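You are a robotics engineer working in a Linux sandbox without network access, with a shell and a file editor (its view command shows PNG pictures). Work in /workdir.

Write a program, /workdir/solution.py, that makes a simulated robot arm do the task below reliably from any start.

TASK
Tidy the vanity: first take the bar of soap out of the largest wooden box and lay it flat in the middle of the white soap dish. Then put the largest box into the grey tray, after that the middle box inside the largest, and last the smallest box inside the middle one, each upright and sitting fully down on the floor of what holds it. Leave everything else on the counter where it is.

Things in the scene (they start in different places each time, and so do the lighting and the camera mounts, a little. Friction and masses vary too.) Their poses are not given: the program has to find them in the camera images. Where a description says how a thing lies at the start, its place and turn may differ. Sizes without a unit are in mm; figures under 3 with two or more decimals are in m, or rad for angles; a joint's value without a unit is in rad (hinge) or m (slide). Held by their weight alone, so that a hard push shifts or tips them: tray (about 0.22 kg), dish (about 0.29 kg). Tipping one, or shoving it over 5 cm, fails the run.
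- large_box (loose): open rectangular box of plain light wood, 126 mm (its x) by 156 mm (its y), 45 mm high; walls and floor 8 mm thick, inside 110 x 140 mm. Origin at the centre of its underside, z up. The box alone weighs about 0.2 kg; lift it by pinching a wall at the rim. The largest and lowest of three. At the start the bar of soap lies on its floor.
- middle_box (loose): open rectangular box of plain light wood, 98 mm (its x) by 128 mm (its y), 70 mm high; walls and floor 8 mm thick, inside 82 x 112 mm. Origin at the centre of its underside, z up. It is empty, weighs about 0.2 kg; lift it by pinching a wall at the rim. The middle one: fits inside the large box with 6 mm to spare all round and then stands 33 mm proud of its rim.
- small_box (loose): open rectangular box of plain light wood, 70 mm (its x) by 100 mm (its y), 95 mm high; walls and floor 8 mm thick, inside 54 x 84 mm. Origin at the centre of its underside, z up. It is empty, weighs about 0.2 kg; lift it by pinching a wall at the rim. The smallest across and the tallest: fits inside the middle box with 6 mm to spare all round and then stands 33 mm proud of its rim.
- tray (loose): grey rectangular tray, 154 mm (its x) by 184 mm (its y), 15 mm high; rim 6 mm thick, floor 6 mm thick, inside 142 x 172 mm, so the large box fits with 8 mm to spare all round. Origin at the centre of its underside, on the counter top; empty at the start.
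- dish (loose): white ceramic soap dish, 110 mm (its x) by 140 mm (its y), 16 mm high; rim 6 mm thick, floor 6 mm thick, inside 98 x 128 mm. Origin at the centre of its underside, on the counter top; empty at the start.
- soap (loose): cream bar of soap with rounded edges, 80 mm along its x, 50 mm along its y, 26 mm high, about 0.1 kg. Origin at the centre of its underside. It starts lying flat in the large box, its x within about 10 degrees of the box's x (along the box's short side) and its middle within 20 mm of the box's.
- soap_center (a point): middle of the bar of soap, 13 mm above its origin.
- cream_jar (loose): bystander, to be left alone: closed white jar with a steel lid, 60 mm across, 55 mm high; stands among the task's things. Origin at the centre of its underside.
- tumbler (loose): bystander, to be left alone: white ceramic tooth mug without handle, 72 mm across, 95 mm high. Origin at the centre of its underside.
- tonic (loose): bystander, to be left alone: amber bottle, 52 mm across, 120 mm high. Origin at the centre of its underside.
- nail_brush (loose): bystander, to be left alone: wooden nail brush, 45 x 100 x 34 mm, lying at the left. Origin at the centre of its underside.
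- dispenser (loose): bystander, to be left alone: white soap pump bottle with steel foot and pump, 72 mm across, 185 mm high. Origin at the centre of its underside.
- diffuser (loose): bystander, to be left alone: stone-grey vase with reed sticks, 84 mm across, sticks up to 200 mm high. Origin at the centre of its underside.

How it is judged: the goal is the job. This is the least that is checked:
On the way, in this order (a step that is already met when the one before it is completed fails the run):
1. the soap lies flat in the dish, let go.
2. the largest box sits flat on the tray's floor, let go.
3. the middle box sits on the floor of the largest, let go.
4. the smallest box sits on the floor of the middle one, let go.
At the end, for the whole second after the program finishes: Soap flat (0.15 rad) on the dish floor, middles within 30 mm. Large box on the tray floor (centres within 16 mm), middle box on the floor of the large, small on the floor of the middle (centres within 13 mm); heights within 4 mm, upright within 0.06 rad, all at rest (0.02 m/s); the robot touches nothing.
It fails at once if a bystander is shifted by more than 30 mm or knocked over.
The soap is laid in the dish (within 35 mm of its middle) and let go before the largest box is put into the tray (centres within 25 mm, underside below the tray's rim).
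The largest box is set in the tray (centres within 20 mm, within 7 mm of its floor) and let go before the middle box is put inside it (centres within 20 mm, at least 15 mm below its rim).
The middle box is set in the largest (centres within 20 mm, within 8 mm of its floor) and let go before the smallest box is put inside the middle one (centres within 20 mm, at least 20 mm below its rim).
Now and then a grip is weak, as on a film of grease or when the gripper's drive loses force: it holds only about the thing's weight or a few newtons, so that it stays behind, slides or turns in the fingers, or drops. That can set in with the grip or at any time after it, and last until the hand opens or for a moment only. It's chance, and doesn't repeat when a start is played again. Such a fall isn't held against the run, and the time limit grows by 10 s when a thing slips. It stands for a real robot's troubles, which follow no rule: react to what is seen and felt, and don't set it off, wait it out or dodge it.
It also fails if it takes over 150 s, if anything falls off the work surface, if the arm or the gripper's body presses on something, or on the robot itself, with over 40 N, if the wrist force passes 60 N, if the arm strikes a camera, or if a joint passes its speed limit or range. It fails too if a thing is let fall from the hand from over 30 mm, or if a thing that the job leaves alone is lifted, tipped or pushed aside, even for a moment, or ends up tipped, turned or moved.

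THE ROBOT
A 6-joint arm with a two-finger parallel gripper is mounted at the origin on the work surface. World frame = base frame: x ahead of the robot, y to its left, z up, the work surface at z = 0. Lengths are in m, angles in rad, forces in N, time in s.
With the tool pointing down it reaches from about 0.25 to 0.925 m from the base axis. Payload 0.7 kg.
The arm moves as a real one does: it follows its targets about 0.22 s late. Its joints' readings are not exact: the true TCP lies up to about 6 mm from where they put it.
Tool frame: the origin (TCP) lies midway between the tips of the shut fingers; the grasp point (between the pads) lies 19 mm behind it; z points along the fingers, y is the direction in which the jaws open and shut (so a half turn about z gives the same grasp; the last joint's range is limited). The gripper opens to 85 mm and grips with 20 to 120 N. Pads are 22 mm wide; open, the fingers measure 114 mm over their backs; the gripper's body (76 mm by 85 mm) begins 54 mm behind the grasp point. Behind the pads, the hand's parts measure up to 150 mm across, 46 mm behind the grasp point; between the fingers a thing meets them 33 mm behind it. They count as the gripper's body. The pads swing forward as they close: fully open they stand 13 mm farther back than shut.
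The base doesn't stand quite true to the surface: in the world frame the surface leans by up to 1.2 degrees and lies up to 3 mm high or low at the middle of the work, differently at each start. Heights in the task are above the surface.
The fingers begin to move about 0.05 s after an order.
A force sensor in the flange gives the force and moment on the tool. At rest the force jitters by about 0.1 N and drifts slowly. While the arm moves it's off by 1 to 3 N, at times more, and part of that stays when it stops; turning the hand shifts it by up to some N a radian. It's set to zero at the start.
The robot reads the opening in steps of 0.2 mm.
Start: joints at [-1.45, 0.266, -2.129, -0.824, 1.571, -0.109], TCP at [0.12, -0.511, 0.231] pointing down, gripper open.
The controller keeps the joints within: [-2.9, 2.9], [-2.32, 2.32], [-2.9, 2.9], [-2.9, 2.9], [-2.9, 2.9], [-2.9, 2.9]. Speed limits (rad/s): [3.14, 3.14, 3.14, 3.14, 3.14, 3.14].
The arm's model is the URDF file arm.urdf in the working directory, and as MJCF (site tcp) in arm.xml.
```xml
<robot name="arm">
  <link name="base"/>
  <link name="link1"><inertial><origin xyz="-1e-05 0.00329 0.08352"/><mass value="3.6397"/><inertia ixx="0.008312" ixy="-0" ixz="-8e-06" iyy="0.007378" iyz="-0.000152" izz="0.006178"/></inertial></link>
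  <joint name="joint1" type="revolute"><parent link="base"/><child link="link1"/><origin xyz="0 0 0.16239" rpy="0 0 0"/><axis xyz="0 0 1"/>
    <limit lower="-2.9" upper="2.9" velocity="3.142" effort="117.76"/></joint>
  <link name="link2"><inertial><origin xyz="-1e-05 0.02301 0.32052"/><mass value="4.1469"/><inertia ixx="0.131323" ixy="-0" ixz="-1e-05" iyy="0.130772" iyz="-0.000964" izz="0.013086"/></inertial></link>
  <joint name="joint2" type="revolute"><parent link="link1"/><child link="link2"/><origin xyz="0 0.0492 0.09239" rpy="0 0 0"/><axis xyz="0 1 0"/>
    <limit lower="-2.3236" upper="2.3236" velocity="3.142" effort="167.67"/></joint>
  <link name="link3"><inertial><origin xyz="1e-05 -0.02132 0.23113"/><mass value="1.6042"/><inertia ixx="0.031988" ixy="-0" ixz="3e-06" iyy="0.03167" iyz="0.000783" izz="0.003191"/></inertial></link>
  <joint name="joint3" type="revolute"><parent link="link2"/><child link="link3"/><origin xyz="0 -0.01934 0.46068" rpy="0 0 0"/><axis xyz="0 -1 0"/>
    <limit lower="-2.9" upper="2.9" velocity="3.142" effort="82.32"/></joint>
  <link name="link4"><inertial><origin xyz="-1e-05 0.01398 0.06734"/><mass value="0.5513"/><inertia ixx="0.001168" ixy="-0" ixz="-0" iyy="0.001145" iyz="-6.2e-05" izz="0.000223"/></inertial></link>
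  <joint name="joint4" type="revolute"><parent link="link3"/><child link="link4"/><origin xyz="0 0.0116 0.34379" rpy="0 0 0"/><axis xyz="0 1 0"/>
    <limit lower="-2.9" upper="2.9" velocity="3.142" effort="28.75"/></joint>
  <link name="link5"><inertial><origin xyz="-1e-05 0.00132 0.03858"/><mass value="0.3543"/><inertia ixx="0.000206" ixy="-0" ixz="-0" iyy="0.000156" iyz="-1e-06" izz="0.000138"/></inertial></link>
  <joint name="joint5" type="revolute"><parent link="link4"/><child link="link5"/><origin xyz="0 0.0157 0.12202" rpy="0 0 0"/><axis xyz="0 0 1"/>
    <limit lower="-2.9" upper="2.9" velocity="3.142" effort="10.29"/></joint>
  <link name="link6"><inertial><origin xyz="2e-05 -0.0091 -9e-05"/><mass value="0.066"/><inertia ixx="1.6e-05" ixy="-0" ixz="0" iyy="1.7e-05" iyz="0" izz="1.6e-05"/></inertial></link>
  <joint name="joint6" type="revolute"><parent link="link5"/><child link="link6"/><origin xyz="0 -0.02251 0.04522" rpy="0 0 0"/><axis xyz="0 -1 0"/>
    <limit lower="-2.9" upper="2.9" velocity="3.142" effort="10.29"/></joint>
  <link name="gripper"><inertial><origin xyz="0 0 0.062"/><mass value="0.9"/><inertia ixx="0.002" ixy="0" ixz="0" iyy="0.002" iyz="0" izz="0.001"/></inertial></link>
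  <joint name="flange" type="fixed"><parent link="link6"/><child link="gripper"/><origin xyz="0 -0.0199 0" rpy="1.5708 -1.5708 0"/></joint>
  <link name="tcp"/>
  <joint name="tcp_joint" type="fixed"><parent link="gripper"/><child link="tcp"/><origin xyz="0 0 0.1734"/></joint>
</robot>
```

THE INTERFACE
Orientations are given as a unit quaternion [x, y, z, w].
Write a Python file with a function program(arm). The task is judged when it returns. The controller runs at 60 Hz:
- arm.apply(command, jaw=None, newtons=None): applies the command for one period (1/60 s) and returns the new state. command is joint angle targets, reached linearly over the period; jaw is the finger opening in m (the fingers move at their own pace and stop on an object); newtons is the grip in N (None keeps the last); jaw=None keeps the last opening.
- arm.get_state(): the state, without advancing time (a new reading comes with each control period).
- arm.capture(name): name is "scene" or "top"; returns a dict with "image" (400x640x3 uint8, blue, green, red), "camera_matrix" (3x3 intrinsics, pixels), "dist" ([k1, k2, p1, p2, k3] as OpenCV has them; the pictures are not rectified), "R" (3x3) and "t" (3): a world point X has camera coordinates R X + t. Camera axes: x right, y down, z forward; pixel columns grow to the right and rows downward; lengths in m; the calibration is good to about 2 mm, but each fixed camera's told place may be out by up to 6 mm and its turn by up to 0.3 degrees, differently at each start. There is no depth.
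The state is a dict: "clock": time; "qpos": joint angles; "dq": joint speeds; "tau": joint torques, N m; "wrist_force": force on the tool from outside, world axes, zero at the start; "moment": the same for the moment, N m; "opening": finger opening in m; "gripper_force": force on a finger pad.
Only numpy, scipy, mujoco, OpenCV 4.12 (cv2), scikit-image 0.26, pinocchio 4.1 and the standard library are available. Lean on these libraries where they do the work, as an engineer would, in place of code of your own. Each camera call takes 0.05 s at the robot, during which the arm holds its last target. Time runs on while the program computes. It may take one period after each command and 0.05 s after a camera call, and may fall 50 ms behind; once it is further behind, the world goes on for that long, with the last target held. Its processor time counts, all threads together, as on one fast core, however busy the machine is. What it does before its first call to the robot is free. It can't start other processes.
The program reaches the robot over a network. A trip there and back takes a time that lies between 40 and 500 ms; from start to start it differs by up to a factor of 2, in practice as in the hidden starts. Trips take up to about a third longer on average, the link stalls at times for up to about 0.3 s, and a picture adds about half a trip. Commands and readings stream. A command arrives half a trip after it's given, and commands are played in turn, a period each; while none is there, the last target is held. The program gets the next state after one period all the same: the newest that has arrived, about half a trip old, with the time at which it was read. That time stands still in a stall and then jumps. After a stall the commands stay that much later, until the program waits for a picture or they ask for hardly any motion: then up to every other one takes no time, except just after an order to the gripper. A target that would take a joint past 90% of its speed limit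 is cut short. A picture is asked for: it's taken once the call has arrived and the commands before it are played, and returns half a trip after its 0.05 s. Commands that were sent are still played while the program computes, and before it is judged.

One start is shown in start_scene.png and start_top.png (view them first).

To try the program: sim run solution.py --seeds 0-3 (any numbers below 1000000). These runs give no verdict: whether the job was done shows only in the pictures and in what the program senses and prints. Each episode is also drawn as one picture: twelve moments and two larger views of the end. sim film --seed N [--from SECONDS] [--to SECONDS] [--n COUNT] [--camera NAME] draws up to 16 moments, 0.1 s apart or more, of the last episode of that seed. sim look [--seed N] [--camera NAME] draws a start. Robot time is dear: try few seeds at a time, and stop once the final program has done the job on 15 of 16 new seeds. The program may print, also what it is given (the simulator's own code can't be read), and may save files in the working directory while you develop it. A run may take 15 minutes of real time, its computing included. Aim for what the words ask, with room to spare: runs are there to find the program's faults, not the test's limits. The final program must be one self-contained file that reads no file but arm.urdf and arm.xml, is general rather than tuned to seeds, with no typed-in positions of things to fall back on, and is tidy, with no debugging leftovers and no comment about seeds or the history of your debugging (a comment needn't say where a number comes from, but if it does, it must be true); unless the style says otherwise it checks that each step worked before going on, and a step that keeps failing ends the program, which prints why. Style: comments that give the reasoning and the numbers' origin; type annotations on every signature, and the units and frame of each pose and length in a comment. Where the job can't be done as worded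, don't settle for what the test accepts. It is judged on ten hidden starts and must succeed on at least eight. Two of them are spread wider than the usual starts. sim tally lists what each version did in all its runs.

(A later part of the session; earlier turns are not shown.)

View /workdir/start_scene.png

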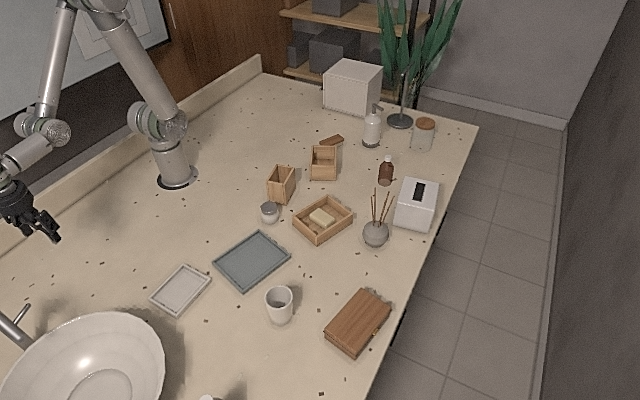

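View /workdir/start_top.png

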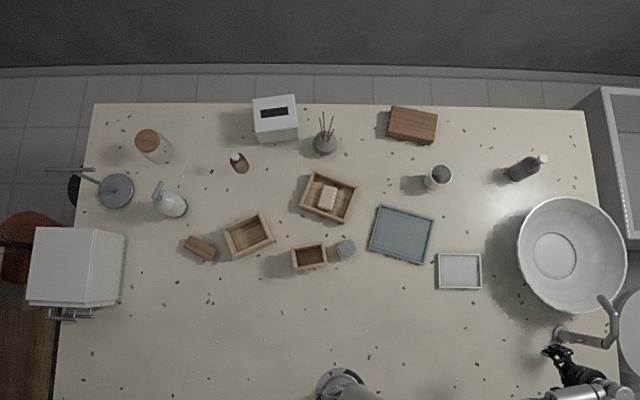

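```bash
mkdir -p /workdir/dev/parts; cd /workdir; cat > dev/parts/1_geom.py <<'E'
"""Tidy the vanity: soap into its dish, then three boxes nested in the tray.

The boxes fit each other with 6 mm to spare, while the cameras' told poses and the arm's
readings are each out by about that much. So nothing is done on told poses alone:

1. The things' known shapes are fitted to the edges in both pictures, together with
   corrections to the cameras and the counter's lean. That fixes the "world" frame.
2. Before each pick and each set-down the hand's black outline is found in both pictures,
   which gives the local offset between the world frame and the arm's readings.
3. A held box is measured once more just above its holder and lined up there.
4. It is lowered in stages and set down by touch, and the next pictures check the result.

Conventions: lengths in m, angles in rad, forces in N, times in s. A Pose is a 4x4 matrix
from a body's frame to the world frame, unless its comment names another. The "arm" frame
is the base frame as the joint readings give it. Pixels (px) are those of rectified pictures.
"""
from __future__ import annotations

from collections.abc import Callable, Iterable, Sequence
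from dataclasses import dataclass
from functools import cached_property
from itertools import product
from typing import Any

import cv2
import mujoco
import numpy as np
from scipy import ndimage
from scipy.optimize import least_squares
from scipy.spatial.transform import Rotation, Slerp
from skimage.graph import route_through_array

Array = np.ndarray
Pose = np.ndarray

cv2.setNumThreads(1)  # All threads' processor time counts, so more threads gain nothing.


# ------------------------------------------------------------------------------ geometry

def make_pose(position: Sequence[float] | Array = (0, 0, 0),
              turn: Sequence[float] | Array = (0, 0, 0)) -> Pose:
    """Pose from a position (m) and a rotation vector (rad), both in the parent frame."""
    pose = np.eye(4)
    pose[:3, :3] = cv2.Rodrigues(np.array(turn, float))[0]
    pose[:3, 3] = position
    return pose


def transform(pose: Pose, points: Array) -> Array:
    """Points (m) given in the pose's own frame, expressed in its parent frame."""
    return points @ pose[:3, :3].T + pose[:3, 3]


def shifted(pose: Pose, shift: Sequence[float] | Array) -> Pose:
    """The pose moved by `shift` (m, parent frame)."""
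    return make_pose(shift) @ pose


def raised(pose: Pose, height: float) -> Pose:
    """The pose moved up by `height` (m, parent frame's z)."""
    return shifted(pose, (0, 0, height))


def between(base: Pose, other: Pose) -> Pose:
    """`other` expressed in the frame of `base`."""
    return np.linalg.inv(base) @ other


def turn_of(pose: Pose) -> Array:
    """The pose's rotation vector (rad, parent frame)."""
    return Rotation.from_matrix(pose[:3, :3]).as_rotvec()


def tilt_of(pose: Pose) -> float:
    """Angle (rad) between the pose's z axis and its parent's."""
    return float(np.arccos(np.clip(pose[2, 2], -1, 1)))


def yaw_of(pose: Pose) -> float:
    """Heading (rad) of the pose's x axis in its parent frame."""
    return float(np.arctan2(pose[1, 0], pose[0, 0]))


def corners(low: Sequence[float] | Array, high: Sequence[float] | Array) -> Array:
    """The eight corners of an axis-aligned cuboid (m, in the frame of `low` and `high`)."""
    return np.array(list(product(*zip(low, high))), float)


@dataclass(frozen=True)
class Shape:
    """An open box, or with `wall` = 0 a rounded bar. Own frame: centre of underside, z up."""

    name: str
    size: tuple[float, float, float]  # m, outside, along own x, y, z
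    wall: float                       # m, thickness of walls and floor

    @property
    def height(self) -> float:
        return self.size[2]

    @cached_property
    def bounds(self) -> Array:
        """Low and high corner (m, own frame)."""
        x, y, z = self.size
        return np.array([[-x / 2, -y / 2, 0], [x / 2, y / 2, z]])

    @cached_property
    def hollow(self) -> Array:
        """Low and high corner of the inside (m, own frame)."""
        return self.bounds + self.wall * np.array([[1, 1, 1], [-1, -1, 0]])

    @cached_property
    def solids(self) -> Array:
        """Low and high corners (m, own frame) of the cuboids that block a line of sight."""
        if not self.wall:
            # A sharp bar 1.5 mm smaller all round has about the rounded bar's outline.
            return (self.bounds + [[0.0015], [-0.0015]])[None]
        solids = np.repeat(self.bounds[None], 5, axis=0)
        for solid, (end, axis) in zip(solids, [(0, 0), (1, 0), (0, 1), (1, 1), (0, 2)]):
            solid[1 - end, axis] = self.hollow[end, axis]
        return solids

    @cached_property
    def edges(self) -> tuple[Array, Array, Array]:
        """Edges cut into pieces of about 12 mm (4 px), in the own frame: their middles (m),
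        their half-length vectors (m), and the signs of the two faces that meet there."""
        middles, halves, signs = [], [], []
        for low, high in ([self.bounds, self.hollow] if self.wall else self.solids):
            for axis, a, b in product(range(3), (-1, 1), (-1, 1)):
                sign = np.insert([a, b], axis, 0)
                length = high[axis] - low[axis] - 0.008  # Corners blur into other edges.
                count = int(round(length / 0.012))
                for i in range(count):
                    half = np.eye(3)[axis] * length / count / 2
                    middles.append((low + high + sign * (high - low)) / 2
                                   + (2 * i + 1 - count) * half)
                    halves.append(half)
                    signs.append(sign)
        return np.array(middles), np.array(halves), np.array(signs)

    def hides(self, points: Array, eye: Array) -> Array:
        """Which of the points this shape hides from the eye (both m, own frame)."""
        rays = (eye - points + 1e-9)[:, None]
        skin = 0.0003  # m; keeps a point on an edge from being hidden by its own faces
        a = (self.solids[:, 0] + skin - points[:, None]) / rays
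        b = (self.solids[:, 1] - skin - points[:, None]) / rays
        enter, leave = np.minimum(a, b).max(2), np.maximum(a, b).min(2)
        return (leave > np.maximum(enter, 0)).any(1)


# Sizes from the task description.
SOAP = Shape("soap", (0.080, 0.050, 0.026), 0.0)
DISH = Shape("dish", (0.110, 0.140, 0.016), 0.006)
TRAY = Shape("tray", (0.154, 0.184, 0.015), 0.006)
LARGE = Shape("large box", (0.126, 0.156, 0.045), 0.008)
MIDDLE = Shape("middle box", (0.098, 0.128, 0.070), 0.008)
SMALL = Shape("small box", (0.070, 0.100, 0.095), 0.008)
STEPS = ((SOAP, DISH), (LARGE, TRAY), (MIDDLE, LARGE), (SMALL, MIDDLE))

Layout = dict[Shape, Pose]  # Where each thing is (world frame).


# ------------------------------------------------------------------------ arm and hand model

class Kinematics:
    """Forward and inverse kinematics of arm.xml. Poses are the TCP's, in the arm frame."""

    def __init__(self) -> None:
        self.model = mujoco.MjModel.from_xml_path("arm.xml")
        self.data = mujoco.MjData(self.model)

    def forward(self, joints: Array) -> Pose:
        self.data.qpos[:] = joints
        mujoco.mj_kinematics(self.model, self.data)
        pose = np.eye(4)
        pose[:3, :3] = self.data.site_xmat[0].reshape(3, 3)
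        pose[:3, 3] = self.data.site_xpos[0]
        return pose

    def inverse(self, goal: Pose, joints: Array) -> Array:
        """Joints (rad) for a goal one control period from `joints`: two Newton steps do."""
        jacobian = np.zeros((6, 6))
        for _ in range(2):
            pose = self.forward(joints)
            mujoco.mj_comPos(self.model, self.data)
            mujoco.mj_jacSite(self.model, self.data, jacobian[:3], jacobian[3:], 0)
            error = np.r_[goal[:3, 3] - pose[:3, 3], turn_of(goal @ pose.T * np.pad(np.ones((3, 3)), (0, 1))) if False else Rotation.from_matrix(goal[:3, :3] @ pose[:3, :3].T).as_rotvec()]
            joints = joints + np.linalg.solve(jacobian, error)
        return joints

    def links(self, joints: Array) -> list[tuple[Array, Array, float]]:
        """Capsules round the grey links: both ends (m, arm frame) and the radius (m).
        The radii are judged from the pictures and err on the large side."""
        self.forward(joints)
        at, axes = self.data.xpos.copy(), self.data.xmat.reshape(-1, 3, 3).copy()
        side = axes[2, :, 1]  # along the shoulder, elbow and first wrist joint
        tool = axes[7, :, 2]
        return [(at[0], at[2], 0.075),
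                (at[2] - 0.10 * side, at[2] + 0.07 * side, 0.065),
                (at[2] + 0.03 * side, at[3] + 0.05 * side, 0.055),
                (at[3] - 0.06 * side, at[3] + 0.07 * side, 0.055),
                (at[3] - 0.03 * side, at[4] - 0.04 * side, 0.045),
                (at[4] - 0.06 * side, at[4] + 0.02 * side, 0.042),
                (at[4] + 0.016 * side, at[5], 0.034),
                (at[7] - 0.07 * tool, at[7] - 0.01 * tool, 0.034)]


def finger_swing(opening: float) -> float:
    """Angle (rad) by which the finger links have swung in from fully open; opening in m."""
    return float(np.arcsin(0.037 / 0.0575) - np.arcsin((opening / 2 - 0.0055) / 0.0575))


def tip_setback(opening: float) -> float:
    """How far (m) the fingertips stand behind the TCP: 0 shut, 13 mm open, as described."""
    return float(0.0572 - np.sqrt(0.0575 ** 2 - (opening / 2 - 0.0055) ** 2))


def hand_parts(opening: float) -> list[Array]:
    """The hand at an opening (m) as convex point sets (m, tool frame).

    The described sizes are those of the common 85 mm four-bar gripper, so that linkage's
    pivots are used here; the outline they give was checked against the pictures."""
    ring = np.array([[np.cos(a), np.sin(a)] for a in np.arange(12) * np.pi / 6])

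    def link(pivots: Sequence[Array], radius: float, width: float) -> Array:
        outline = np.concatenate([pivot + radius * ring for pivot in pivots])
        return np.concatenate([np.insert(outline, 0, x, axis=1) for x in (-width / 2, width / 2)])

    # Pivots as (y, z) of the tool frame.
    swing = finger_swing(opening)
    tip = np.array([opening / 2, -tip_setback(opening)])
    inner_root, outer_root = np.array([0.0132, -0.1017]), np.array([0.0306, -0.1077])
    knuckle = outer_root + 0.0318 * np.array([np.cos(swing - 0.13), np.sin(swing - 0.13)])
    inner_end, outer_end = tip + [0.0077, -0.0445], tip + [0.0257, -0.051]
    finger = [link([outer_root, knuckle], 0.006, 0.022),
              link([knuckle, outer_end], 0.006, 0.018),
              link([inner_root, inner_end], 0.006, 0.039),
              link([inner_end, outer_end], 0.006, 0.027),
              corners((-0.011, tip[0], tip[1] - 0.0375), (0.011, tip[0] + 0.0075, tip[1])),
              link([inner_end, tip + [0.0075, -0.02]], 0.005, 0.015)]
    barrel = np.concatenate([np.insert(0.0375 * ring, 2, z, axis=1) for z in (-0.170, -0.125)])
    palm = np.concatenate([corners((-0.030, -0.025, -0.125), (0.030, 0.025, -0.095)),
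                           corners((-0.018, -0.040, -0.125), (0.018, 0.040, -0.100))])
    return [barrel, palm] + finger + [part * [1, -1, 1] for part in finger]
E
python - <<'E'
import re
p='/workdir/dev/parts/1_geom.py';s=open(p).read()
s=re.sub(r"            error = np.r_\[goal.*\n            joints = joints \+ np.linalg.solve\(jacobian, error\)\n","            turn = Rotation.from_matrix(goal[:3, :3] @ pose[:3, :3].T).as_rotvec()\n            joints = joints + np.linalg.solve(jacobian, np.r_[goal[:3, 3] - pose[:3, 3], turn])\n",s)
open(p,'w').write(s)
E
cat > dev/parts/2_vision.py <<'E'


# -------------------------------------------------------------------------------- vision

DIRECTIONS = 12  # Edge directions told apart in the coarse search: every 15 degrees.
# Area searched for things and mapped for obstacles (m, world x and y): the arm's reach
# ahead of it, without the strip where it stands.
AREA = np.array([[0.18, -0.66], [0.95, 0.66]])


@dataclass
class Camera:
    """A pinhole camera; `pose` is from its own frame to the world frame."""

    matrix: Array
    pose: Pose

    @property
    def eye(self) -> Array:
        """The camera's place (m, world)."""
        return self.pose[:3, 3]

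    def project(self, points: Array) -> Array:
        """Pixels of points (m, world)."""
        rays = (points - self.eye) @ self.pose[:3, :3] @ self.matrix.T
        return rays[..., :2] / rays[..., 2:]

    def point_at(self, pixel: Array, height: float) -> Array:
        """The point (m, world) seen at a pixel, given its world z (m)."""
        ray = self.pose[:3, :3] @ np.linalg.solve(self.matrix, [*pixel, 1])
        return self.eye + ray * (height - self.eye[2]) / ray[2]

    def pixel_size(self, point: Array) -> float:
        """Width (m) that one pixel covers at a point (m, world)."""
        return float((point - self.eye) @ self.pose[:3, 2] / self.matrix[0, 0])


class View:
    """One rectified picture with its camera, and the parts of it that the robot covers."""

    def __init__(self, shot: dict[str, Any], camera: Camera) -> None:
        self.camera = camera
        self.size = shot["image"].shape[:2]
        maps = cv2.initUndistortRectifyMap(camera.matrix, np.asarray(shot["dist"], float), None,
                                           camera.matrix, self.size[::-1], cv2.CV_32FC1)
        self.image = cv2.remap(shot["image"].astype(np.float32), *maps, cv2.INTER_CUBIC,
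                               borderMode=cv2.BORDER_REPLICATE).clip(0, 255) + 5
        self.grey = cv2.cvtColor(self.image, cv2.COLOR_BGR2GRAY)
        # Warmth, the log of red over blue, hardly changes in shadow. It is higher on wood
        # than on the counter, and lower on white and grey things.
        self.warmth = np.log(self.image[..., 2] / self.image[..., 0])
        self.arm = np.zeros(self.size, np.uint8)
        self.robot = np.zeros(self.size, np.uint8)

    def draw(self, hulls: Iterable[Array], fine: int = 1) -> Array:
        """Mask of convex point sets (m, world), drawn `fine` times finer than the picture."""
        mask = np.zeros((self.size[0] * fine, self.size[1] * fine), np.uint8)
        for hull in hulls:
            pixels = (self.camera.project(hull) + 0.5) * fine - 0.5
            outline = cv2.convexHull(np.round(pixels * 16).astype(np.int32))
            cv2.fillConvexPoly(mask, outline, 255, shift=4)
        return mask

    def cover(self, links: Iterable[tuple[Array, Array, float]], hand: Iterable[Array]) -> None:
        """Mark where the robot is, from its capsules and hand parts (m, world)."""
        self.arm[:] = 0
        for start, end, radius in links:
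            ends = np.array([start, end])
            pixels = self.camera.project(ends).round().astype(int).tolist()
            width = 2 * radius / min(self.camera.pixel_size(point) for point in ends)
            cv2.line(self.arm, *pixels, 255, int(width) + 2)
        self.robot = self.arm | cv2.dilate(self.draw(hand), np.ones((5, 5), np.uint8))

    @cached_property
    def channels(self) -> Array:
        """Brightness and warmth, scaled so that a step in either means a like contrast."""
        level = cv2.GaussianBlur(self.grey, (0, 0), 12)
        return np.dstack([self.grey / level, 2 * cv2.GaussianBlur(self.warmth, (0, 0), 0.6)])

    @cached_property
    def edge_maps(self) -> Array:
        """Per direction of the edge's normal, how surely (0 to 1) a pixel is on such an edge."""
        dx = cv2.Sobel(self.channels, cv2.CV_32F, 1, 0, scale=1 / 8)
        dy = cv2.Sobel(self.channels, cv2.CV_32F, 0, 1, scale=1 / 8)
        maps = np.empty((DIRECTIONS, *self.size), np.float32)
        for i in range(DIRECTIONS):
            c, s = np.cos(np.pi * i / DIRECTIONS), np.sin(np.pi * i / DIRECTIONS)
            across, along = (cv2.addWeighted(dx, a, dy, b, 0) for a, b in ((c, s), (-s, c)))
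            power = cv2.transform(across * across - along * along, np.ones((1, 2))).clip(0)
            maps[i] = power / (power + 0.06 ** 2)  # Half sure at a slope of 6 % a pixel.
        return maps

    @cached_property
    def tint(self) -> Array:
        """Warmth less that of the bare counter, which is fitted as a smooth surface."""
        grid = np.mgrid[AREA[0, 0]:0.8:0.015, AREA[0, 1]:AREA[1, 1]:0.015, 0:1].reshape(3, -1).T
        pixels = self.camera.project(grid).round().astype(int)
        u, v = pixels[self.shows(pixels)].T
        warmth = cv2.GaussianBlur(self.warmth, (0, 0), 1.0)
        terms = np.polynomial.polynomial.polyvander2d(u / 640, v / 400, (2, 2))
        errors = warmth[v, u] - np.median(warmth[v, u])
        for limit in (0.08, 0.05, 0.04):
            bare = np.abs(errors) < limit
            weights = np.linalg.lstsq(terms[bare], warmth[v, u][bare], rcond=None)[0]
            errors = warmth[v, u] - terms @ weights
        counter = np.polynomial.polynomial.polygrid2d(
            np.arange(self.size[1]) / 640, np.arange(self.size[0]) / 400, weights.reshape(3, 3))
        return (warmth - counter.T).astype(np.float32)

    def shows(self, pixels: Array) -> Array:
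        """Which pixels are inside the picture and not covered by the robot."""
        inside = ((pixels > 4) & (pixels < np.array(self.size[::-1]) - 5)).all(1)
        u, v = np.where(inside[:, None], pixels, 0).round().astype(int).T
        return inside & (self.robot[v, u] == 0)


@dataclass
class Outline:
    """Pieces of a shape's edges as one camera sees them."""

    camera: Camera
    points: Array   # m, the shape's own frame
    pixels: Array   # px
    normals: Array  # unit vectors in the picture
    halves: Array   # px, from a piece's middle to its end

    def only(self, keep: Array) -> Outline:
        return Outline(self.camera, self.points[keep], self.pixels[keep], self.normals[keep],
                       self.halves[keep])

    def misfit(self, pose: Pose) -> Array:
        """Distances (px) from these edges to where a pose would put them."""
        return ((self.camera.project(transform(pose, self.points)) - self.pixels)
                * self.normals).sum(1)


def expected_outline(view: View, shape: Shape, pose: Pose, others: Layout) -> Outline:
    """The edges of a shape that neither it, the other things nor the robot hide."""
    camera = view.camera
    points, halves, signs = shape.edges
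    eye = transform(np.linalg.inv(pose), camera.eye)
    keep = ~shape.hides(points, eye)
    if not shape.wall:  # Rounded edges show only where they form the silhouette.
        keep &= (signs * (eye - points) > 0).sum(1) == 1
    points, halves = points[keep], halves[keep]
    world = transform(pose, points)
    pixels = camera.project(world)
    halves = camera.project(transform(pose, points + halves)) - pixels
    lengths = np.linalg.norm(halves, axis=1) + 1e-9
    keep = (lengths > 0.8) & view.shows(pixels)  # An edge seen end-on has no direction.
    for other, place in others.items():
        if other is not shape:
            back = np.linalg.inv(place)
            keep &= ~other.hides(transform(back, world), transform(back, camera.eye))
    normals = halves[:, ::-1] * [1, -1] / lengths[:, None]
    return Outline(camera, points, pixels, normals, halves).only(keep)


def match_map(view: View, outline: Outline, reach: int) -> Array:
    """Mean edge evidence (0 to 1) for each shift of an outline by up to `reach` px."""
    total = np.zeros((2 * reach + 1, 2 * reach + 1), np.float32)
    angles = np.arctan2(outline.normals[:, 1], outline.normals[:, 0])
    bins = np.round(angles / np.pi * DIRECTIONS).astype(int) % DIRECTIONS
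    for i, (u, v) in zip(bins.tolist(), outline.pixels.round().astype(int).tolist()):
        window = view.edge_maps[i, max(v - reach, 0):v + reach + 1, max(u - reach, 0):u + reach + 1]
        if window.shape == total.shape:
            total += window
    return total / max(len(bins), 12)  # A few pieces alone prove little.


def best_shift(scores: Array) -> tuple[float, Array]:
    """The highest score of a map, and its shift (px) from the map's middle."""
    _, score, _, place = cv2.minMaxLoc(scores)
    return score, np.array(place) - (np.array(scores.shape[::-1]) - 1) / 2


def found_outline(view: View, outline: Outline, reach: float) -> Outline:
    """Each piece moved onto the nearest edge within `reach` px; those with none are left out."""
    if not len(outline.pixels):
        return outline
    step = 0.25  # px
    offsets = np.arange(-reach - 3 * step, reach + 3.5 * step, step)
    spots = (outline.pixels[:, None, None]
             + np.linspace(-0.8, 0.8, 5)[:, None, None] * outline.halves[:, None, None]
             + offsets[:, None] * outline.normals[:, None, None]).astype(np.float32)
    profiles = cv2.remap(view.channels, spots.reshape(-1, len(offsets), 2), None, cv2.INTER_CUBIC)
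    profiles = profiles.reshape(len(spots), 5, len(offsets), 2).mean(1)
    slopes = np.linalg.norm(profiles[:, 4:] - profiles[:, :-4], axis=2)
    before, slope, after = slopes[:, :-2], slopes[:, 1:-1], slopes[:, 2:]
    offsets = offsets[3:-3]
    peaks = (slope >= before) & (slope > after) & (slope > 0.04)  # Noise stays below 0.04.
    best = (peaks * np.sqrt(slope) * np.exp(-(offsets / reach) ** 2)).argmax(1)
    pick = np.arange(len(best)), best
    fraction = (after - before)[pick] / (2 * (2 * slope - before - after)[pick] + 1e-9)
    pixels = outline.pixels + (offsets[best] + step * fraction)[:, None] * outline.normals
    return Outline(outline.camera, outline.points, pixels, outline.normals,
                   outline.halves).only(peaks[pick])


def softened(misfits: Array) -> Array:
    """Misfits (px) as residuals in standard deviations under a Cauchy loss. Good edges
    scatter by about 0.3 px; neighbouring pieces err alike, so each counts a quarter."""
    return 0.5 * np.sign(misfits) * np.sqrt(2 * np.log1p((misfits / 0.3) ** 2 / 2))


@dataclass
class Fit:
    """A measured pose (world), and the share of the expected edges that were found there."""

    pose: Pose
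    support: float


def fit_pose(views: Sequence[View], shape: Shape, guess: Pose, others: Layout,
             spread: Sequence[float]) -> Fit:
    """Refine a guess that is good to a pixel or two. `spread` says how far it may be out:
    x, y, z (m) and turns about them (rad), in the shape's own frame."""
    def pose_at(x: Array) -> Pose:
        return guess @ make_pose(*np.split(x * spread, 2))

    def residuals(x: Array) -> Array:
        pose = pose_at(x)
        return np.concatenate([x] + [softened(edges.misfit(pose)) for edges in found])

    x = np.zeros(6)
    for reach in (2.0, 1.5, 1.0):
        expected = [expected_outline(view, shape, pose_at(x), others) for view in views]
        found = [found_outline(view, edges, reach) for view, edges in zip(views, expected)]
        x = least_squares(residuals, x, method="lm", xtol=1e-3, ftol=1e-3).x
    agreeing = sum((np.abs(edges.misfit(pose_at(x))) < 0.6).sum() for edges in found)
    return Fit(pose_at(x), agreeing / max(sum(len(edges.points) for edges in expected), 12))


def locate_hand(views: Sequence[View], tool: Pose, opening: float) -> Array | None:
    """The shift (m, world) from the expected TCP pose to where the black hand is seen,
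    or None if the two cameras don't agree on it. Opening in m."""
    def slopes(picture: Array) -> Array:
        return np.dstack([cv2.Sobel(picture, cv2.CV_32F, *order) for order in ((1, 0), (0, 1))])

    parts = [transform(tool, part) for part in hand_parts(opening)]
    reach, fine = 7, 4  # px; all the told errors together come to about 20 mm, or 7 px.
    rows, shifts = [], []
    for view in views:
        drawn = cv2.resize(view.draw(parts, fine), view.size[::-1], interpolation=cv2.INTER_AREA)
        model = -slopes(cv2.GaussianBlur(drawn.astype(np.float32) / 255, (0, 0), 0.6))
        model[view.arm > 0] = 0
        u, v, width, height = cv2.boundingRect(drawn)
        u, v, width, height = u - 2, v - 2, width + 4, height + 4
        # Dividing by the brightest neighbour makes the outline count alike on any ground.
        seen = slopes(view.grey) / (cv2.dilate(view.grey, np.ones((7, 7))) + 20)[..., None]
        seen = np.pad(seen, ((reach, reach), (reach, reach), (0, 0)))
        if min(u, v) < 0 or u + width > view.size[1] or v + height > view.size[0]:
            return None
        scores = cv2.matchTemplate(seen[v:v + height + 2 * reach, u:u + width + 2 * reach],
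                                   model[v:v + height, u:u + width], cv2.TM_CCORR_NORMED)
        score, shift = best_shift(cv2.resize(scores, None, fx=9, fy=9,
                                             interpolation=cv2.INTER_LANCZOS4))
        DBG.append((round(score,2), (shift/9).round(2)))
        spot = transform(tool, np.array([0, 0, -0.06]))  # middle of the fingers' linkage
        rows.append((view.camera.project(spot + 1e-3 * np.eye(3)) - view.camera.project(spot)).T / 1e-3)
        shifts.append(shift / 9)
    rows, shifts = np.concatenate(rows), np.concatenate(shifts)
    shift = np.linalg.lstsq(rows, shifts, rcond=None)[0]
    DBG.append(np.linalg.norm(rows @ shift - shifts).round(2))
    return shift if np.linalg.norm(rows @ shift - shifts) < 1.0 else None
DBG=[]


def spot_candidates(views: Sequence[View], shape: Shape) -> list[Fit]:
    """Rough poses at which a container may stand on the counter, going by the told cameras."""
    top, scene = views
    # Its middle lies deep inside a patch of its colour; closing fills in the soap and glints.
    wooden = shape in (LARGE, MIDDLE, SMALL)
    patches = (top.tint > 0.12 if wooden else top.tint < -0.05).astype(np.uint8)
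    patches = ndimage.binary_fill_holes(cv2.morphologyEx(patches, cv2.MORPH_CLOSE, np.ones((3, 3))))
    depth = cv2.distanceTransform(patches.astype(np.uint8), cv2.DIST_L2, 3)
    half_width = shape.size[0] / 2 / top.camera.pixel_size(np.array([0.6, 0, shape.height]))
    area = top.draw([corners((*AREA[0], 0), (*AREA[1], 0))])
    cores = (depth > 0.6 * half_width) & (depth < 1.7 * half_width) & (area > 0)
    fits = []
    for u, v, width, height, _ in cv2.connectedComponentsWithStats(cores.astype(np.uint8))[2][1:]:
        pixel, reach = np.array([u + width / 2, v + height / 2]), max(width, height) // 2 + 4
        place = top.camera.point_at(pixel, shape.height / 2) * [1, 1, 0]
        trials = []
        for yaw in np.radians(np.arange(-90, 90, 4)):
            outline = expected_outline(top, shape, make_pose(place, (0, 0, yaw)), {})
            trials.append((*best_shift(match_map(top, outline, reach)), yaw))
        # A patch may hold two boxes that touch in the picture, so keep two distinct places.
        for _ in range(2):
            _, shift, yaw = max(trials, key=lambda trial: trial[0])
            guess = make_pose(top.camera.point_at(pixel + shift, shape.height / 2) * [1, 1, 0],
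                              (0, 0, yaw))
            fit = fit_pose([top], shape, guess, {}, ON_SURFACE)
            seen = match_map(scene, expected_outline(scene, shape, fit.pose, {}), 7).max()
            fits.append(Fit(fit.pose, fit.support + seen))
            trials = [trial for trial in trials if np.linalg.norm(trial[1] - shift) > half_width]
            if not trials:
                break
    return sorted(fits, key=lambda fit: -fit.support)


# How far a guess may be out (m and rad, own frame) for a thing lying flat on a known surface,
ON_SURFACE = (0.01, 0.01, 0.0003, 0.002, 0.002, 0.1)
# and for a thing that may be at any height and tilt near the guess.
FREE = (0.01, 0.01, 0.01, 0.1, 0.1, 0.1)


def spot_containers(views: Sequence[View]) -> Layout:
    """Rough poses of the five containers: the best matches that don't overlap."""
    shapes = (TRAY, DISH, LARGE, MIDDLE, SMALL)
    choices = []
    for fits in product(*(spot_candidates(views, shape)[:3] for shape in shapes)):
        if all(np.linalg.norm(fits[i].pose[:2, 3] - fits[j].pose[:2, 3])
               > 0.45 * (shapes[i].size[0] + shapes[j].size[0])
               for i in range(5) for j in range(i)):
            choices.append(fits)
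    if not choices:
        raise GiveUp("the tray, the dish and the three boxes are not all to be seen")
    best = max(choices, key=lambda fits: sum(fit.support for fit in fits))
    return {shape: fit.pose for shape, fit in zip(shapes, best)}


def calibrate(views: Sequence[View], rough: Layout) -> tuple[Pose, Layout]:
    """Fit the cameras (in place), the counter and the containers on it to both pictures.
    Returns the counter's pose (world; its z = 0 is the surface) and the containers'."""
    told = [view.camera.pose for view in views]
    flat = np.array([[*pose[:2, 3], yaw_of(pose)] for pose in rough.values()])
    pivot = make_pose((*flat[:, :2].mean(0), 0))  # the middle of the work
    # Standard deviations, about half the described limits: each camera's place (m) and turn
    # (rad); the counter's height (m) and lean (rad); then, loosely, each thing's x, y and yaw.
    spread = np.r_[([0.003] * 3 + [0.0025] * 3) * 2, 0.002, 0.01, 0.01, [0.02, 0.02, 0.1] * 5]

    def unpack(x: Array) -> tuple[Pose, Layout]:
        values = x * spread
        for view, pose, change in zip(views, told, values[:12].reshape(2, 2, 3)):
            view.camera.pose = pose @ make_pose(*change)
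        counter = (pivot @ make_pose((0, 0, values[12]), (*values[13:15], 0))
                   @ make_pose(-pivot[:3, 3]))
        return counter, {shape: counter @ make_pose((px, py, 0), (0, 0, yaw))
                         for shape, (px, py, yaw) in zip(rough, flat + values[15:].reshape(-1, 3))}

    def residuals(x: Array) -> Array:
        layout = unpack(x)[1]
        misfits = np.concatenate([edges.misfit(layout[shape]) for shape, edges in found])
        return np.r_[x, softened(misfits) if search < 7 else np.arcsinh(misfits)]

    x = np.zeros(len(spread))
    for search, reach in ((7, 1.5), (1, 1.5), (0, 1.0)):  # px
        layout, found = unpack(x)[1], []
        for view, shape in product(views, rough):
            outline = expected_outline(view, shape, layout[shape], layout)
            if search == 7:
                outline.pixels = outline.pixels + best_shift(match_map(view, outline, search))[1]
            found.append((shape, found_outline(view, outline, reach)))
        x = least_squares(residuals, x, method="lm", xtol=1e-3, ftol=1e-3).x
    DBG.append(x[:15].round(1))
    return unpack(x)


class GiveUp(Exception):
    """The job cannot go on; the text says why."""
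E
cat > dev/build.sh <<'E'
cat /workdir/dev/parts/*.py > /workdir/solution.py
E
cat > dev/h.py <<'E'
import sys,pickle,time; sys.path.insert(0,'/workdir')
from solution import *
import solution as S
np.set_printoptions(precision=2,suppress=True,linewidth=200)
kin=Kinematics()
def cam(c):
    T=np.eye(4);T[:3,:3]=c['R'].T;T[:3,3]=-c['R'].T@c['t'];return Camera(c['camera_matrix'],T)
def mk(sh,cams=None):
    cs=[sh['c'][n] for n in('top','scene')]
    V=[View(c,cam(c) if cams is None else cams[i]) for i,c in enumerate(cs)]
    q=sh['s']['qpos'];T=kin.forward(q)
    for v in V: v.cover(kin.links(q),[transform(T,p) for p in hand_parts(min(sh['s']['opening'],.085))])
    return V
def overlay(v,lay,box=None,z=3):
    im=cv2.resize((v.image-5).astype('uint8'),None,fx=z,fy=z,interpolation=cv2.INTER_CUBIC)
    for s,p in lay.items():
        o=expected_outline(v,s,p,lay)
        for a,h in zip(o.pixels,o.halves):
            f=lambda x:tuple(np.round(((x+.5)*z-.5)*16).astype(int))
            cv2.line(im,f(a-h*.4),f(a+h*.4),(255,0,0),1,cv2.LINE_AA,4)
    if box is not None: im=im[box[1]*z:box[3]*z,box[0]*z:box[2]*z]
    return im
def sheet(ims,n,fn):
    while len(ims)%n: ims.append(ims[0]*0)
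    cv2.imwrite(fn,np.vstack([np.hstack(ims[i:i+n]) for i in range(0,len(ims),n)]))
E
cat > dev/t1.py <<'E'
from h import *
ims=[]
for s in range(12):
    D=pickle.load(open(f'dev/data/s{s}.pkl','rb'))
    t=time.process_time();V=mk(D)
    r=spot_containers(V);t1=time.process_time()
    c,lay=calibrate(V,r);t2=time.process_time()
    print(s,f'{t1-t:.2f} {t2-t1:.2f}',DBG.pop())
    for sh,p in lay.items():
        f=[fit_pose([v],sh,p,lay,ON_SURFACE) for v in V];g=fit_pose(V,sh,p,lay,FREE)
        print('   ',sh.name.ljust(11),p[:2,3],*[f'| {k.support:.2f} {(k.pose-p)[:3,3]*1e3} {np.degrees(turn_of(between(p,k.pose)))}' for k in f+[g]])
    ims.append(np.hstack([overlay(V[0],lay,(170,120,520,320),2),overlay(V[1],lay,(150,130,420,330),2)]))
sheet(ims[:8],2,'/tmp/a.png')
E
sh dev/build.sh; OMP_NUM_THREADS=1 python dev/t1.py
```

```text
0 1.61 0.32 [-0.3  0.6 -0.3  0.2 -0.3 -1.3  0.5  1.5  0.6 -1.1  1.2  1.2  0.9  0.2  0.9]
    tray        [ 0.71 -0.01] | 0.92 [-0.4  -0.49  0.03] [0.   0.01 0.31] | 0.94 [0.62 0.59 0.06] [0.09 0.02 0.23] | 0.91 [ 0.1  -0.14 -0.02] [0.18 0.11 0.32]
    dish        [ 0.35 -0.29] | 0.86 [-0.14 -0.04  0.  ] [ 0.02 -0.    0.07] | 0.93 [ 0.11  0.02 -0.01] [ 0.   -0.01 -0.04] | 0.90 [-0.03  0.1  -0.17] [ 0.27 -0.19 -0.07]
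    large box   [ 0.44 -0.01] | 0.60 [ 2.65 -0.43 -0.03] [0.   0.02 0.41] | 0.80 [-2.2   0.48  0.05] [0.01 0.02 1.12] | 0.63 [ 0.56 -0.15  2.9 ] [ 1.24  0.38 -0.24]
    middle box  [0.64 0.3 ] | 0.85 [0.08 0.47 0.  ] [ 0.02 -0.01  0.19] | 0.84 [-0.03 -0.8   0.02] [ 0.01 -0.01 -0.06] | 0.84 [ 0.35  1.52 -0.18] [ 0.93 -0.74 -0.1 ]
    small box   [0.49 0.25] | 0.81 [-0.33  0.06 -0.  ] [-0.02  0.   -0.7 ] | 0.81 [ 0.37 -0.21 -0.  ] [ 0.01 -0.01  0.43] | 0.82 [ 0.17  0.27 -0.87] [-0.06 -0.3   0.11]
1 1.70 0.33 [ 0.7 -0.8 -0.8  0.6  0.5 -0.8 -0.2 -0.6  1.   0.5  0.5  0.4 -0.5 -0.2  0.7]
    tray        [ 0.53 -0.37] | 0.66 [-0.16  0.07  0.01] [ 0.01  0.   -0.09] | 0.90 [ 0.02 -0.09  0.06] [0.04 0.05 0.1 ] | 0.81 [-0.33  0.26 -0.43] [ 0.6   0.51 -0.05]
    dish        [ 0.68 -0.08] | 0.80 [ 0.1  -0.29  0.  ] [-0.01 -0.01 -0.4 ] | 0.89 [-1.24  3.75  0.01] [ 0.02  0.02 -0.25] | 0.84 [-0.53  0.64  3.82] [-0.18  0.74 -0.14]
    large box   [0.51 0.2 ] | 0.92 [-0.44  0.03 -0.  ] [0.   0.03 0.01] | 0.79 [ 0.53 -0.48 -0.  ] [-0.01  0.    0.21] | 0.85 [-0.69 -0.25 -1.09] [-0.19  1.05  0.17]
    middle box  [ 0.52 -0.05] | 0.70 [ 0.35  0.19 -0.02] [-0.01 -0.02 -0.26] | 0.93 [-0.22  0.04 -0.03] [0.   0.   0.13] | 0.81 [ 0.32 -0.03  0.16] [-0.03 -0.29  0.02]
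    small box   [0.49 0.41] | 0.75 [-0.04 -0.12 -0.  ] [ 0.    0.02 -0.22] | 0.86 [-0.32  0.37 -0.  ] [-0.    0.02  0.34] | 0.88 [-1.14 -3.87 -0.28] [-1.85  1.71  0.34]
2 1.67 0.26 [-0.3  0.7  0.  -0.1 -0.3 -0.6  0.5  0.3 -0.7 -0.2  0.4  0.9 -0.1  1.7 -0. ]
    tray        [ 0.51 -0.29] | 0.92 [-0.16 -0.04 -0.  ] [ 0.   -0.01  0.17] | 0.89 [ 0.07  0.02 -0.02] [-0.02  0.   -0.08] | 0.91 [-0.06 -0.06 -0.19] [-0.27  0.01  0.06]
    dish        [ 0.63 -0.05] | 0.91 [ 1.8  -0.04  0.01] [-0.01  0.01  0.38] | 0.95 [-0.02 -0.16  0.01] [0.02 0.   0.  ] | 0.96 [ 0.69 -0.34  0.98] [0.01 0.33 0.23]
    large box   [0.37 0.23] | 0.67 [-0.42  0.05 -0.01] [ 0.02  0.02 -0.04] | 0.78 [0.46 0.1  0.  ] [0.   0.   0.37] | 0.73 [-0.25  0.56 -0.13] [ 0.42  0.46 -0.02]
    middle box  [0.65 0.29] | 0.82 [0.29 0.14 0.  ] [-0.   -0.02 -0.05] | 0.81 [-0.29  0.1   0.  ] [-0.01 -0.01  0.18] | 0.84 [ 0.31 -1.43  0.09] [-0.88 -0.74  0.04]
    small box   [0.48 0.05] | 0.77 [ 0.58 -0.36 -0.02] [ 0.    0.03 -0.55] | 0.97 [-0.26  0.28 -0.01] [-0.01 -0.01  0.19] | 0.90 [-0.32 -0.65  0.78] [-0.18  0.46  0.05]
3 1.51 0.31 [-0.3  0.2 -0.2  0.4 -0.6 -1.   0.  -0.4 -1.   0.7  0.1  1.5 -0.8  0.3 -1.2]
    tray        [ 0.63 -0.07] | 0.79 [-1.39  0.54 -0.01] [ 0.   -0.02  0.1 ] | 0.94 [-0.01 -1.    0.  ] [ 0.03 -0.02 -0.16] | 0.87 [-0.72  0.3  -1.8 ] [ 0.34 -0.19 -0.14]
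    dish        [ 0.42 -0.25] | 0.89 [-0.03  0.19  0.03] [0.  0.  0.2] | 0.96 [-0.03  0.03 -0.01] [-0.03 -0.01 -0.16] | 0.92 [ 0.06 -0.05  0.08] [-0.41 -0.23  0.06]
    large box   [0.68 0.18] | 0.83 [ 0.54 -0.11  0.02] [ 0.    0.01 -0.21] | 0.78 [-0.88  0.19 -0.01] [-0.    0.01 -0.01] | 0.81 [-0.72 -0.64  1.07] [0.01 1.04 0.03]
    middle box  [0.48 0.09] | 0.79 [ 0.16  0.41 -0.01] [0.   0.04 0.02] | 0.95 [-0.13 -0.07 -0.01] [-0.   -0.02  0.07] | 0.88 [-0.38  0.14 -0.12] [-0.06  0.4  -0.01]
    small box   [0.44 0.31] | 0.59 [-0.14 -0.3  -0.01] [-0.03  0.    0.62] | 0.93 [0.21 0.14 0.01] [-0.   -0.02 -0.3 ] | 0.87 [ 2.29 -2.44  0.37] [-1.23 -1.58 -0.1 ]
4 1.75 0.25 [ 0.2  0.  -0.4  0.1 -0.3 -0.   0.2  0.6  0.8 -1.1  0.3  0.2  0.3 -0.   0.8]
    tray        [ 0.67 -0.23] | 0.74 [0.89 0.25 0.01] [-0.   -0.   -0.53] | 0.88 [-0.67 -0.19  0.01] [ 0.01 -0.    0.06] | 0.82 [-0.19 -0.21  0.39] [ 0.16 -0.24 -0.11]
    dish        [ 0.41 -0.42] | 0.90 [-0.41  0.06  0.03] [-0.02  0.   -0.22] | 0.92 [ 0.25 -0.13  0.04] [-0.    0.05  0.1 ] | 0.92 [-0.34 -0.11 -0.42] [-0.36  0.88  0.11]
    large box   [0.43 0.38] | 0.78 [ 0.27 -0.02 -0.  ] [-0.01  0.01 -0.04] | 0.85 [-0.22 -0.08 -0.01] [-0.03 -0.    0.05] | 0.83 [-0.09 -0.44  0.07] [-0.52 -0.01  0.04]
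    middle box  [0.61 0.25] | 0.83 [-0.27 -0.49 -0.01] [-0.01  0.03 -0.34] | 0.90 [ 0.23  0.38 -0.01] [-0.02 -0.01  0.14] | 0.86 [-0.48 -0.5  -0.12] [-0.45  0.56  0.  ]
    small box   [ 0.5  -0.02] | 0.76 [-0.18 -0.72 -0.  ] [ 0.01 -0.01 -0.03] | 0.95 [-0.    0.34 -0.01] [-0.01 -0.01  0.19] | 0.90 [ 1.37 -0.91  0.51] [-0.34 -0.91  0.03]
5 1.81 0.34 [ 0.4 -0.4 -2.1  0.4  0.  -1.2  0.2 -0.1  0.4 -0.4  1.   1.  -1.3  1.1  0.4]
    tray        [ 0.38 -0.33] | 0.67 [ 0.24  0.61 -0.02] [ 0.03 -0.01  0.29] | 0.82 [-0.07 -0.09 -0.01] [-0.01  0.01 -0.09] | 0.75 [-0.21  0.33 -0.42] [ 0.25  0.11 -0.06]
    dish        [ 0.64 -0.14] | 0.69 [-2.24 -0.25  0.02] [-0.01 -0.01 -0.22] | 0.96 [-0.54  0.07  0.  ] [ 0.01 -0.01  0.  ] | 0.91 [-0.92  0.2  -0.54] [ 0.1  -1.22 -0.1 ]
    large box   [ 0.47 -0.04] | 0.72 [-0.43 -0.19 -0.03] [-0.    0.02 -0.03] | 0.82 [-5.46  1.2   0.01] [-0.03 -0.02  0.32] | 0.74 [-0.5  -0.32 -1.67] [-0.83  1.15 -0.01]
    middle box  [0.47 0.43] | 0.72 [ 0.22  0.42 -0.  ] [-0.01 -0.02  0.04] | 0.82 [-0.29 -0.22  0.01] [ 0.01  0.   -0.19] | 0.78 [-0.41 -1.26 -0.46] [-1.01 -0.18  0.21]
    small box   [0.59 0.21] | 0.84 [ 0.2  -0.24 -0.  ] [-0.01  0.03 -0.16] | 0.95 [-0.24  0.31 -0.01] [-0.    0.    0.31] | 0.89 [-0.69 -1.37  0.54] [-0.69  0.61  0.12]
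6 1.44 0.26 [ 0.2  0.2  0.2  0.6 -0.4  0.7  0.2  0.   0.2 -0.6 -0.7  0.1  0.3  0.4  1.9]
    tray        [ 0.64 -0.16] | 0.78 [ 0.72  0.77 -0.04] [ 0.    0.   -0.24] | 0.90 [-0.1  -0.27  0.02] [0.02 0.   0.04] | 0.84 [-0.06  0.32 -0.68] [ 0.41 -0.07 -0.1 ]
    dish        [ 0.47 -0.4 ] | 0.82 [-0.08 -0.33  0.02] [-0.02 -0.01 -0.01] | 0.92 [0.1  0.29 0.02] [-0.    0.02  0.02] | 0.87 [ 0.14 -0.05  0.42] [-0.26  0.15  0.02]
    large box   [0.55 0.05] | 0.78 [-0.15 -0.21  0.  ] [0.01 0.   0.06] | 0.91 [ 0.1   0.17 -0.02] [-0.03 -0.02 -0.03] | 0.83 [ 0.31 -0.23  0.15] [-0.25 -0.43  0.02]
    middle box  [0.58 0.4 ] | 0.78 [-0.21 -0.14  0.02] [-0.03  0.04 -0.33] | 0.85 [-0.1   0.06 -0.  ] [ 0.   -0.02  0.56] | 0.83 [-1.05 -0.81  0.38] [-0.54  1.06  0.09]
    small box   [0.55 0.22] | 0.77 [ 0.05 -0.49 -0.01] [-0.01  0.03 -0.02] | 0.76 [-0.45  0.53 -0.  ] [-0.01 -0.03  0.33] | 0.77 [ 0.99 -0.98  0.75] [-0.68 -0.38  0.03]
7 1.30 0.26 [-0.  -0.2 -0.2  0.3  0.2 -0.3 -0.3  0.2  0.2 -0.4 -0.2  0.4 -0.   1.9 -0.1]
    tray        [ 0.68 -0.22] | 0.69 [-0.3   0.7   0.06] [-0.01 -0.04  0.42] | 0.92 [ 0.07 -0.13 -0.01] [-0.01 -0.02 -0.07] | 0.79 [ 0.01  0.29 -0.68] [-0.18 -0.57 -0.01]
    dish        [ 0.54 -0.44] | 0.80 [-0.63  0.14  0.02] [-0.   -0.02  0.4 ] | 0.87 [ 0.14 -0.04 -0.01] [ 0.01 -0.01 -0.16] | 0.83 [-0.14 -0.01 -0.52] [-0.13 -0.51  0.  ]
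    large box   [ 0.51 -0.05] | 0.69 [ 1.03 -0.33 -0.02] [-0.01  0.03 -0.03] | 0.97 [-0.54  0.26 -0.02] [-0.02  0.   -0.  ] | 0.85 [ 0.13 -0.62  1.24] [-0.46  0.36  0.09]
    middle box  [0.66 0.17] | 0.80 [0.11 0.21 0.01] [ 0.    0.01 -0.11] | 0.73 [-0.44  0.43  0.  ] [-0.01  0.01 -0.04] | 0.81 [-0.56 -0.89  0.58] [-0.39  0.73  0.02]
    small box   [0.51 0.29] | 0.82 [-0.85  0.12 -0.  ] [-0.01  0.01  0.18] | 0.97 [ 0.42 -0.15 -0.01] [-0.   -0.01 -0.1 ] | 0.86 [-0.09  0.24 -0.94] [-0.23 -0.18 -0.05]
8 1.59 0.22 [ 0.2 -0.7 -0.3  1.1  0.9 -0.8 -0.5  0.2  1.1  1.3  0.   0.3  0.3 -1.4 -0.8]
    tray        [ 0.41 -0.39] | 0.76 [0.45 0.54 0.07] [ 0.    0.01 -0.08] | 0.82 [-0.19 -0.44 -0.02] [0.01 0.   0.14] | 0.78 [0.06 0.18 0.28] [ 0.33  0.04 -0.09]
    dish        [ 0.62 -0.21] | 0.81 [-2.29  0.24 -0.01] [-0.01  0.01  0.21] | 0.89 [ 0.42  0.25 -0.02] [-0.02  0.01 -0.15] | 0.80 [-0.76  0.5  -1.53] [-0.48  0.13  0.17]
    large box   [0.35 0.3 ] | 0.75 [-0.34  0.38 -0.02] [-0.01  0.    0.23] | 0.78 [ 0.88 -1.76  0.03] [ 0.   -0.01 -0.02] | 0.78 [-0.2   0.22 -1.77] [-0.22 -0.23  0.15]
    middle box  [0.56 0.09] | 0.81 [ 0.42 -1.5   0.02] [ 0.   -0.02 -0.11] | 0.87 [-0.46  1.23 -0.04] [ 0.    0.02 -0.01] | 0.82 [ 0.31 -0.95  1.91] [-0.    0.12  0.01]
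    small box   [0.68 0.19] | 0.76 [ 0.3   0.16 -0.01] [ 0.02  0.03 -0.62] | 0.84 [-0.17 -0.21 -0.01] [0.01 0.01 0.02] | 0.88 [-1.41  1.43  0.26] [ 1.05  1.15 -0.52]
9 1.90 0.32 [-0.6  0.6 -1.5 -0.  -0.1 -0.8  0.6  1.7  0.1 -0.5  1.2  0.3 -0.  -2.   0.4]
    tray        [ 0.41 -0.26] | 0.90 [ 0.43 -0.23 -0.07] [ 0.04  0.01 -0.06] | 0.84 [-0.34  0.2  -0.01] [ 0.05  0.   -0.05] | 0.86 [0.26 0.06 0.74] [ 0.63 -0.05 -0.18]
    dish        [ 0.71 -0.09] | 0.91 [-1.29 -0.86  0.03] [-0.01  0.01 -0.06] | 0.91 [ 0.55  0.56 -0.  ] [ 0.04 -0.   -0.16] | 0.83 [0.35 0.04 0.36] [ 0.5  -0.71 -0.21]
    large box   [0.65 0.28] | 0.78 [0.25 0.25 0.03] [-0.02  0.02 -0.25] | 0.82 [-0.08 -0.17  0.03] [0.06 0.02 0.07] | 0.80 [-0.48  0.46  0.46] [0.66 0.91 0.04]
    middle box  [0.39 0.24] | 0.65 [-0.13  0.24  0.02] [ 0.02  0.02 -0.07] | 0.82 [ 0.23 -0.73  0.01] [-0.01 -0.02  0.2 ] | 0.77 [-0.89  2.35  1.17] [ 2.01  0.53 -0.17]
    small box   [0.44 0.05] | 0.72 [ 0.21  1.75 -0.05] [ 0.01 -0.01 -0.1 ] | 0.88 [-0.15 -1.1   0.  ] [0.01 0.01 0.27] | 0.78 [-0.15  1.45 -1.43] [ 0.73 -0.11 -0.43]
10 1.74 0.31 [-0.4 -0.5 -2.6  0.7  0.6 -0.  -0.4  1.4  1.  -0.6 -0.3 -0.3 -0.6  0.   0.3]
    tray        [ 0.48 -0.37] | 0.76 [ 0.67 -0.48 -0.01] [ 0.    0.01 -0.55] | 0.76 [-0.45 -1.3  -0.  ] [0.   0.01 0.16] | 0.75 [ 0.   -0.64  0.28] [ 0.46  0.13 -0.22]
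    dish        [ 0.7  -0.17] | 0.76 [-2.14 -0.87  0.02] [-0.02 -0.01 -0.19] | 0.88 [ 0.34  0.25 -0.01] [ 0.   -0.   -0.03] | 0.75 [ 0.12 -0.21  0.08] [-0.25 -0.76 -0.08]
    large box   [0.53 0.15] | 0.85 [-0.3   0.06 -0.  ] [ 0.01 -0.   -0.22] | 0.85 [ 0.38 -0.02  0.01] [ 0.02 -0.    0.22] | 0.86 [ 0.06  0.4  -0.39] [ 0.38 -0.09 -0.03]
    middle box  [0.67 0.09] | 0.85 [ 0.13  0.06 -0.  ] [-0.01  0.01 -0.41] | 0.89 [-0.1  -0.07 -0.01] [ 0.   -0.01  0.45] | 0.87 [0.06 0.14 0.12] [ 0.13 -0.03  0.01]
    small box   [0.44 0.33] | 0.75 [0.2  0.02 0.01] [-0.    0.01  0.14] | 0.77 [-0.3  -0.3   0.01] [ 0.   -0.    0.26] | 0.83 [-0.38 -1.93  0.32] [-0.96 -0.01  0.57]
11 1.15 0.18 [ 0.4 -0.1 -0.9  0.3  0.2 -0.1  0.2 -0.4  0.2  0.6  0.1  0.3 -0.7 -0.6 -0.6]
    tray        [ 0.47 -0.23] | 0.83 [ 0.26 -0.52  0.03] [ 0.02 -0.01 -0.  ] | 0.78 [-0.08 -0.14 -0.  ] [0.01 0.01 0.02] | 0.82 [ 0.14 -0.34  0.54] [ 0.17  0.15 -0.  ]
    dish        [ 0.66 -0.17] | 0.73 [-0.28 -0.62  0.02] [-0.01 -0.01  0.09] | 0.90 [0.06 0.08 0.01] [0.01 0.   0.05] | 0.81 [ 0.12 -0.26  0.42] [-0.19 -0.3   0.09]
    large box   [0.52 0.3 ] | 0.90 [-0.04 -0.07 -0.01] [-0.01 -0.    0.14] | 0.87 [ 0.04  0.12 -0.02] [-0.01  0.02 -0.05] | 0.88 [-0.21 -0.01  0.01] [-0.28  0.28  0.15]
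    middle box  [ 0.43 -0.01] | 0.75 [-0.02 -0.23 -0.02] [-0.    0.03  0.16] | 0.87 [-0.06 -0.05 -0.01] [-0.02 -0.02 -0.03] | 0.83 [-0.48 -1.1   0.28] [-0.75  0.41  0.26]
    small box   [0.58 0.1 ] | 0.76 [ 0.11  0.08 -0.01] [ 0.    0.   -0.36] | 0.87 [-0.05 -0.07 -0.01] [-0.   -0.02  0.02] | 0.82 [ 0.74 -0.04  0.04] [-0.08 -0.55  0.03]
```

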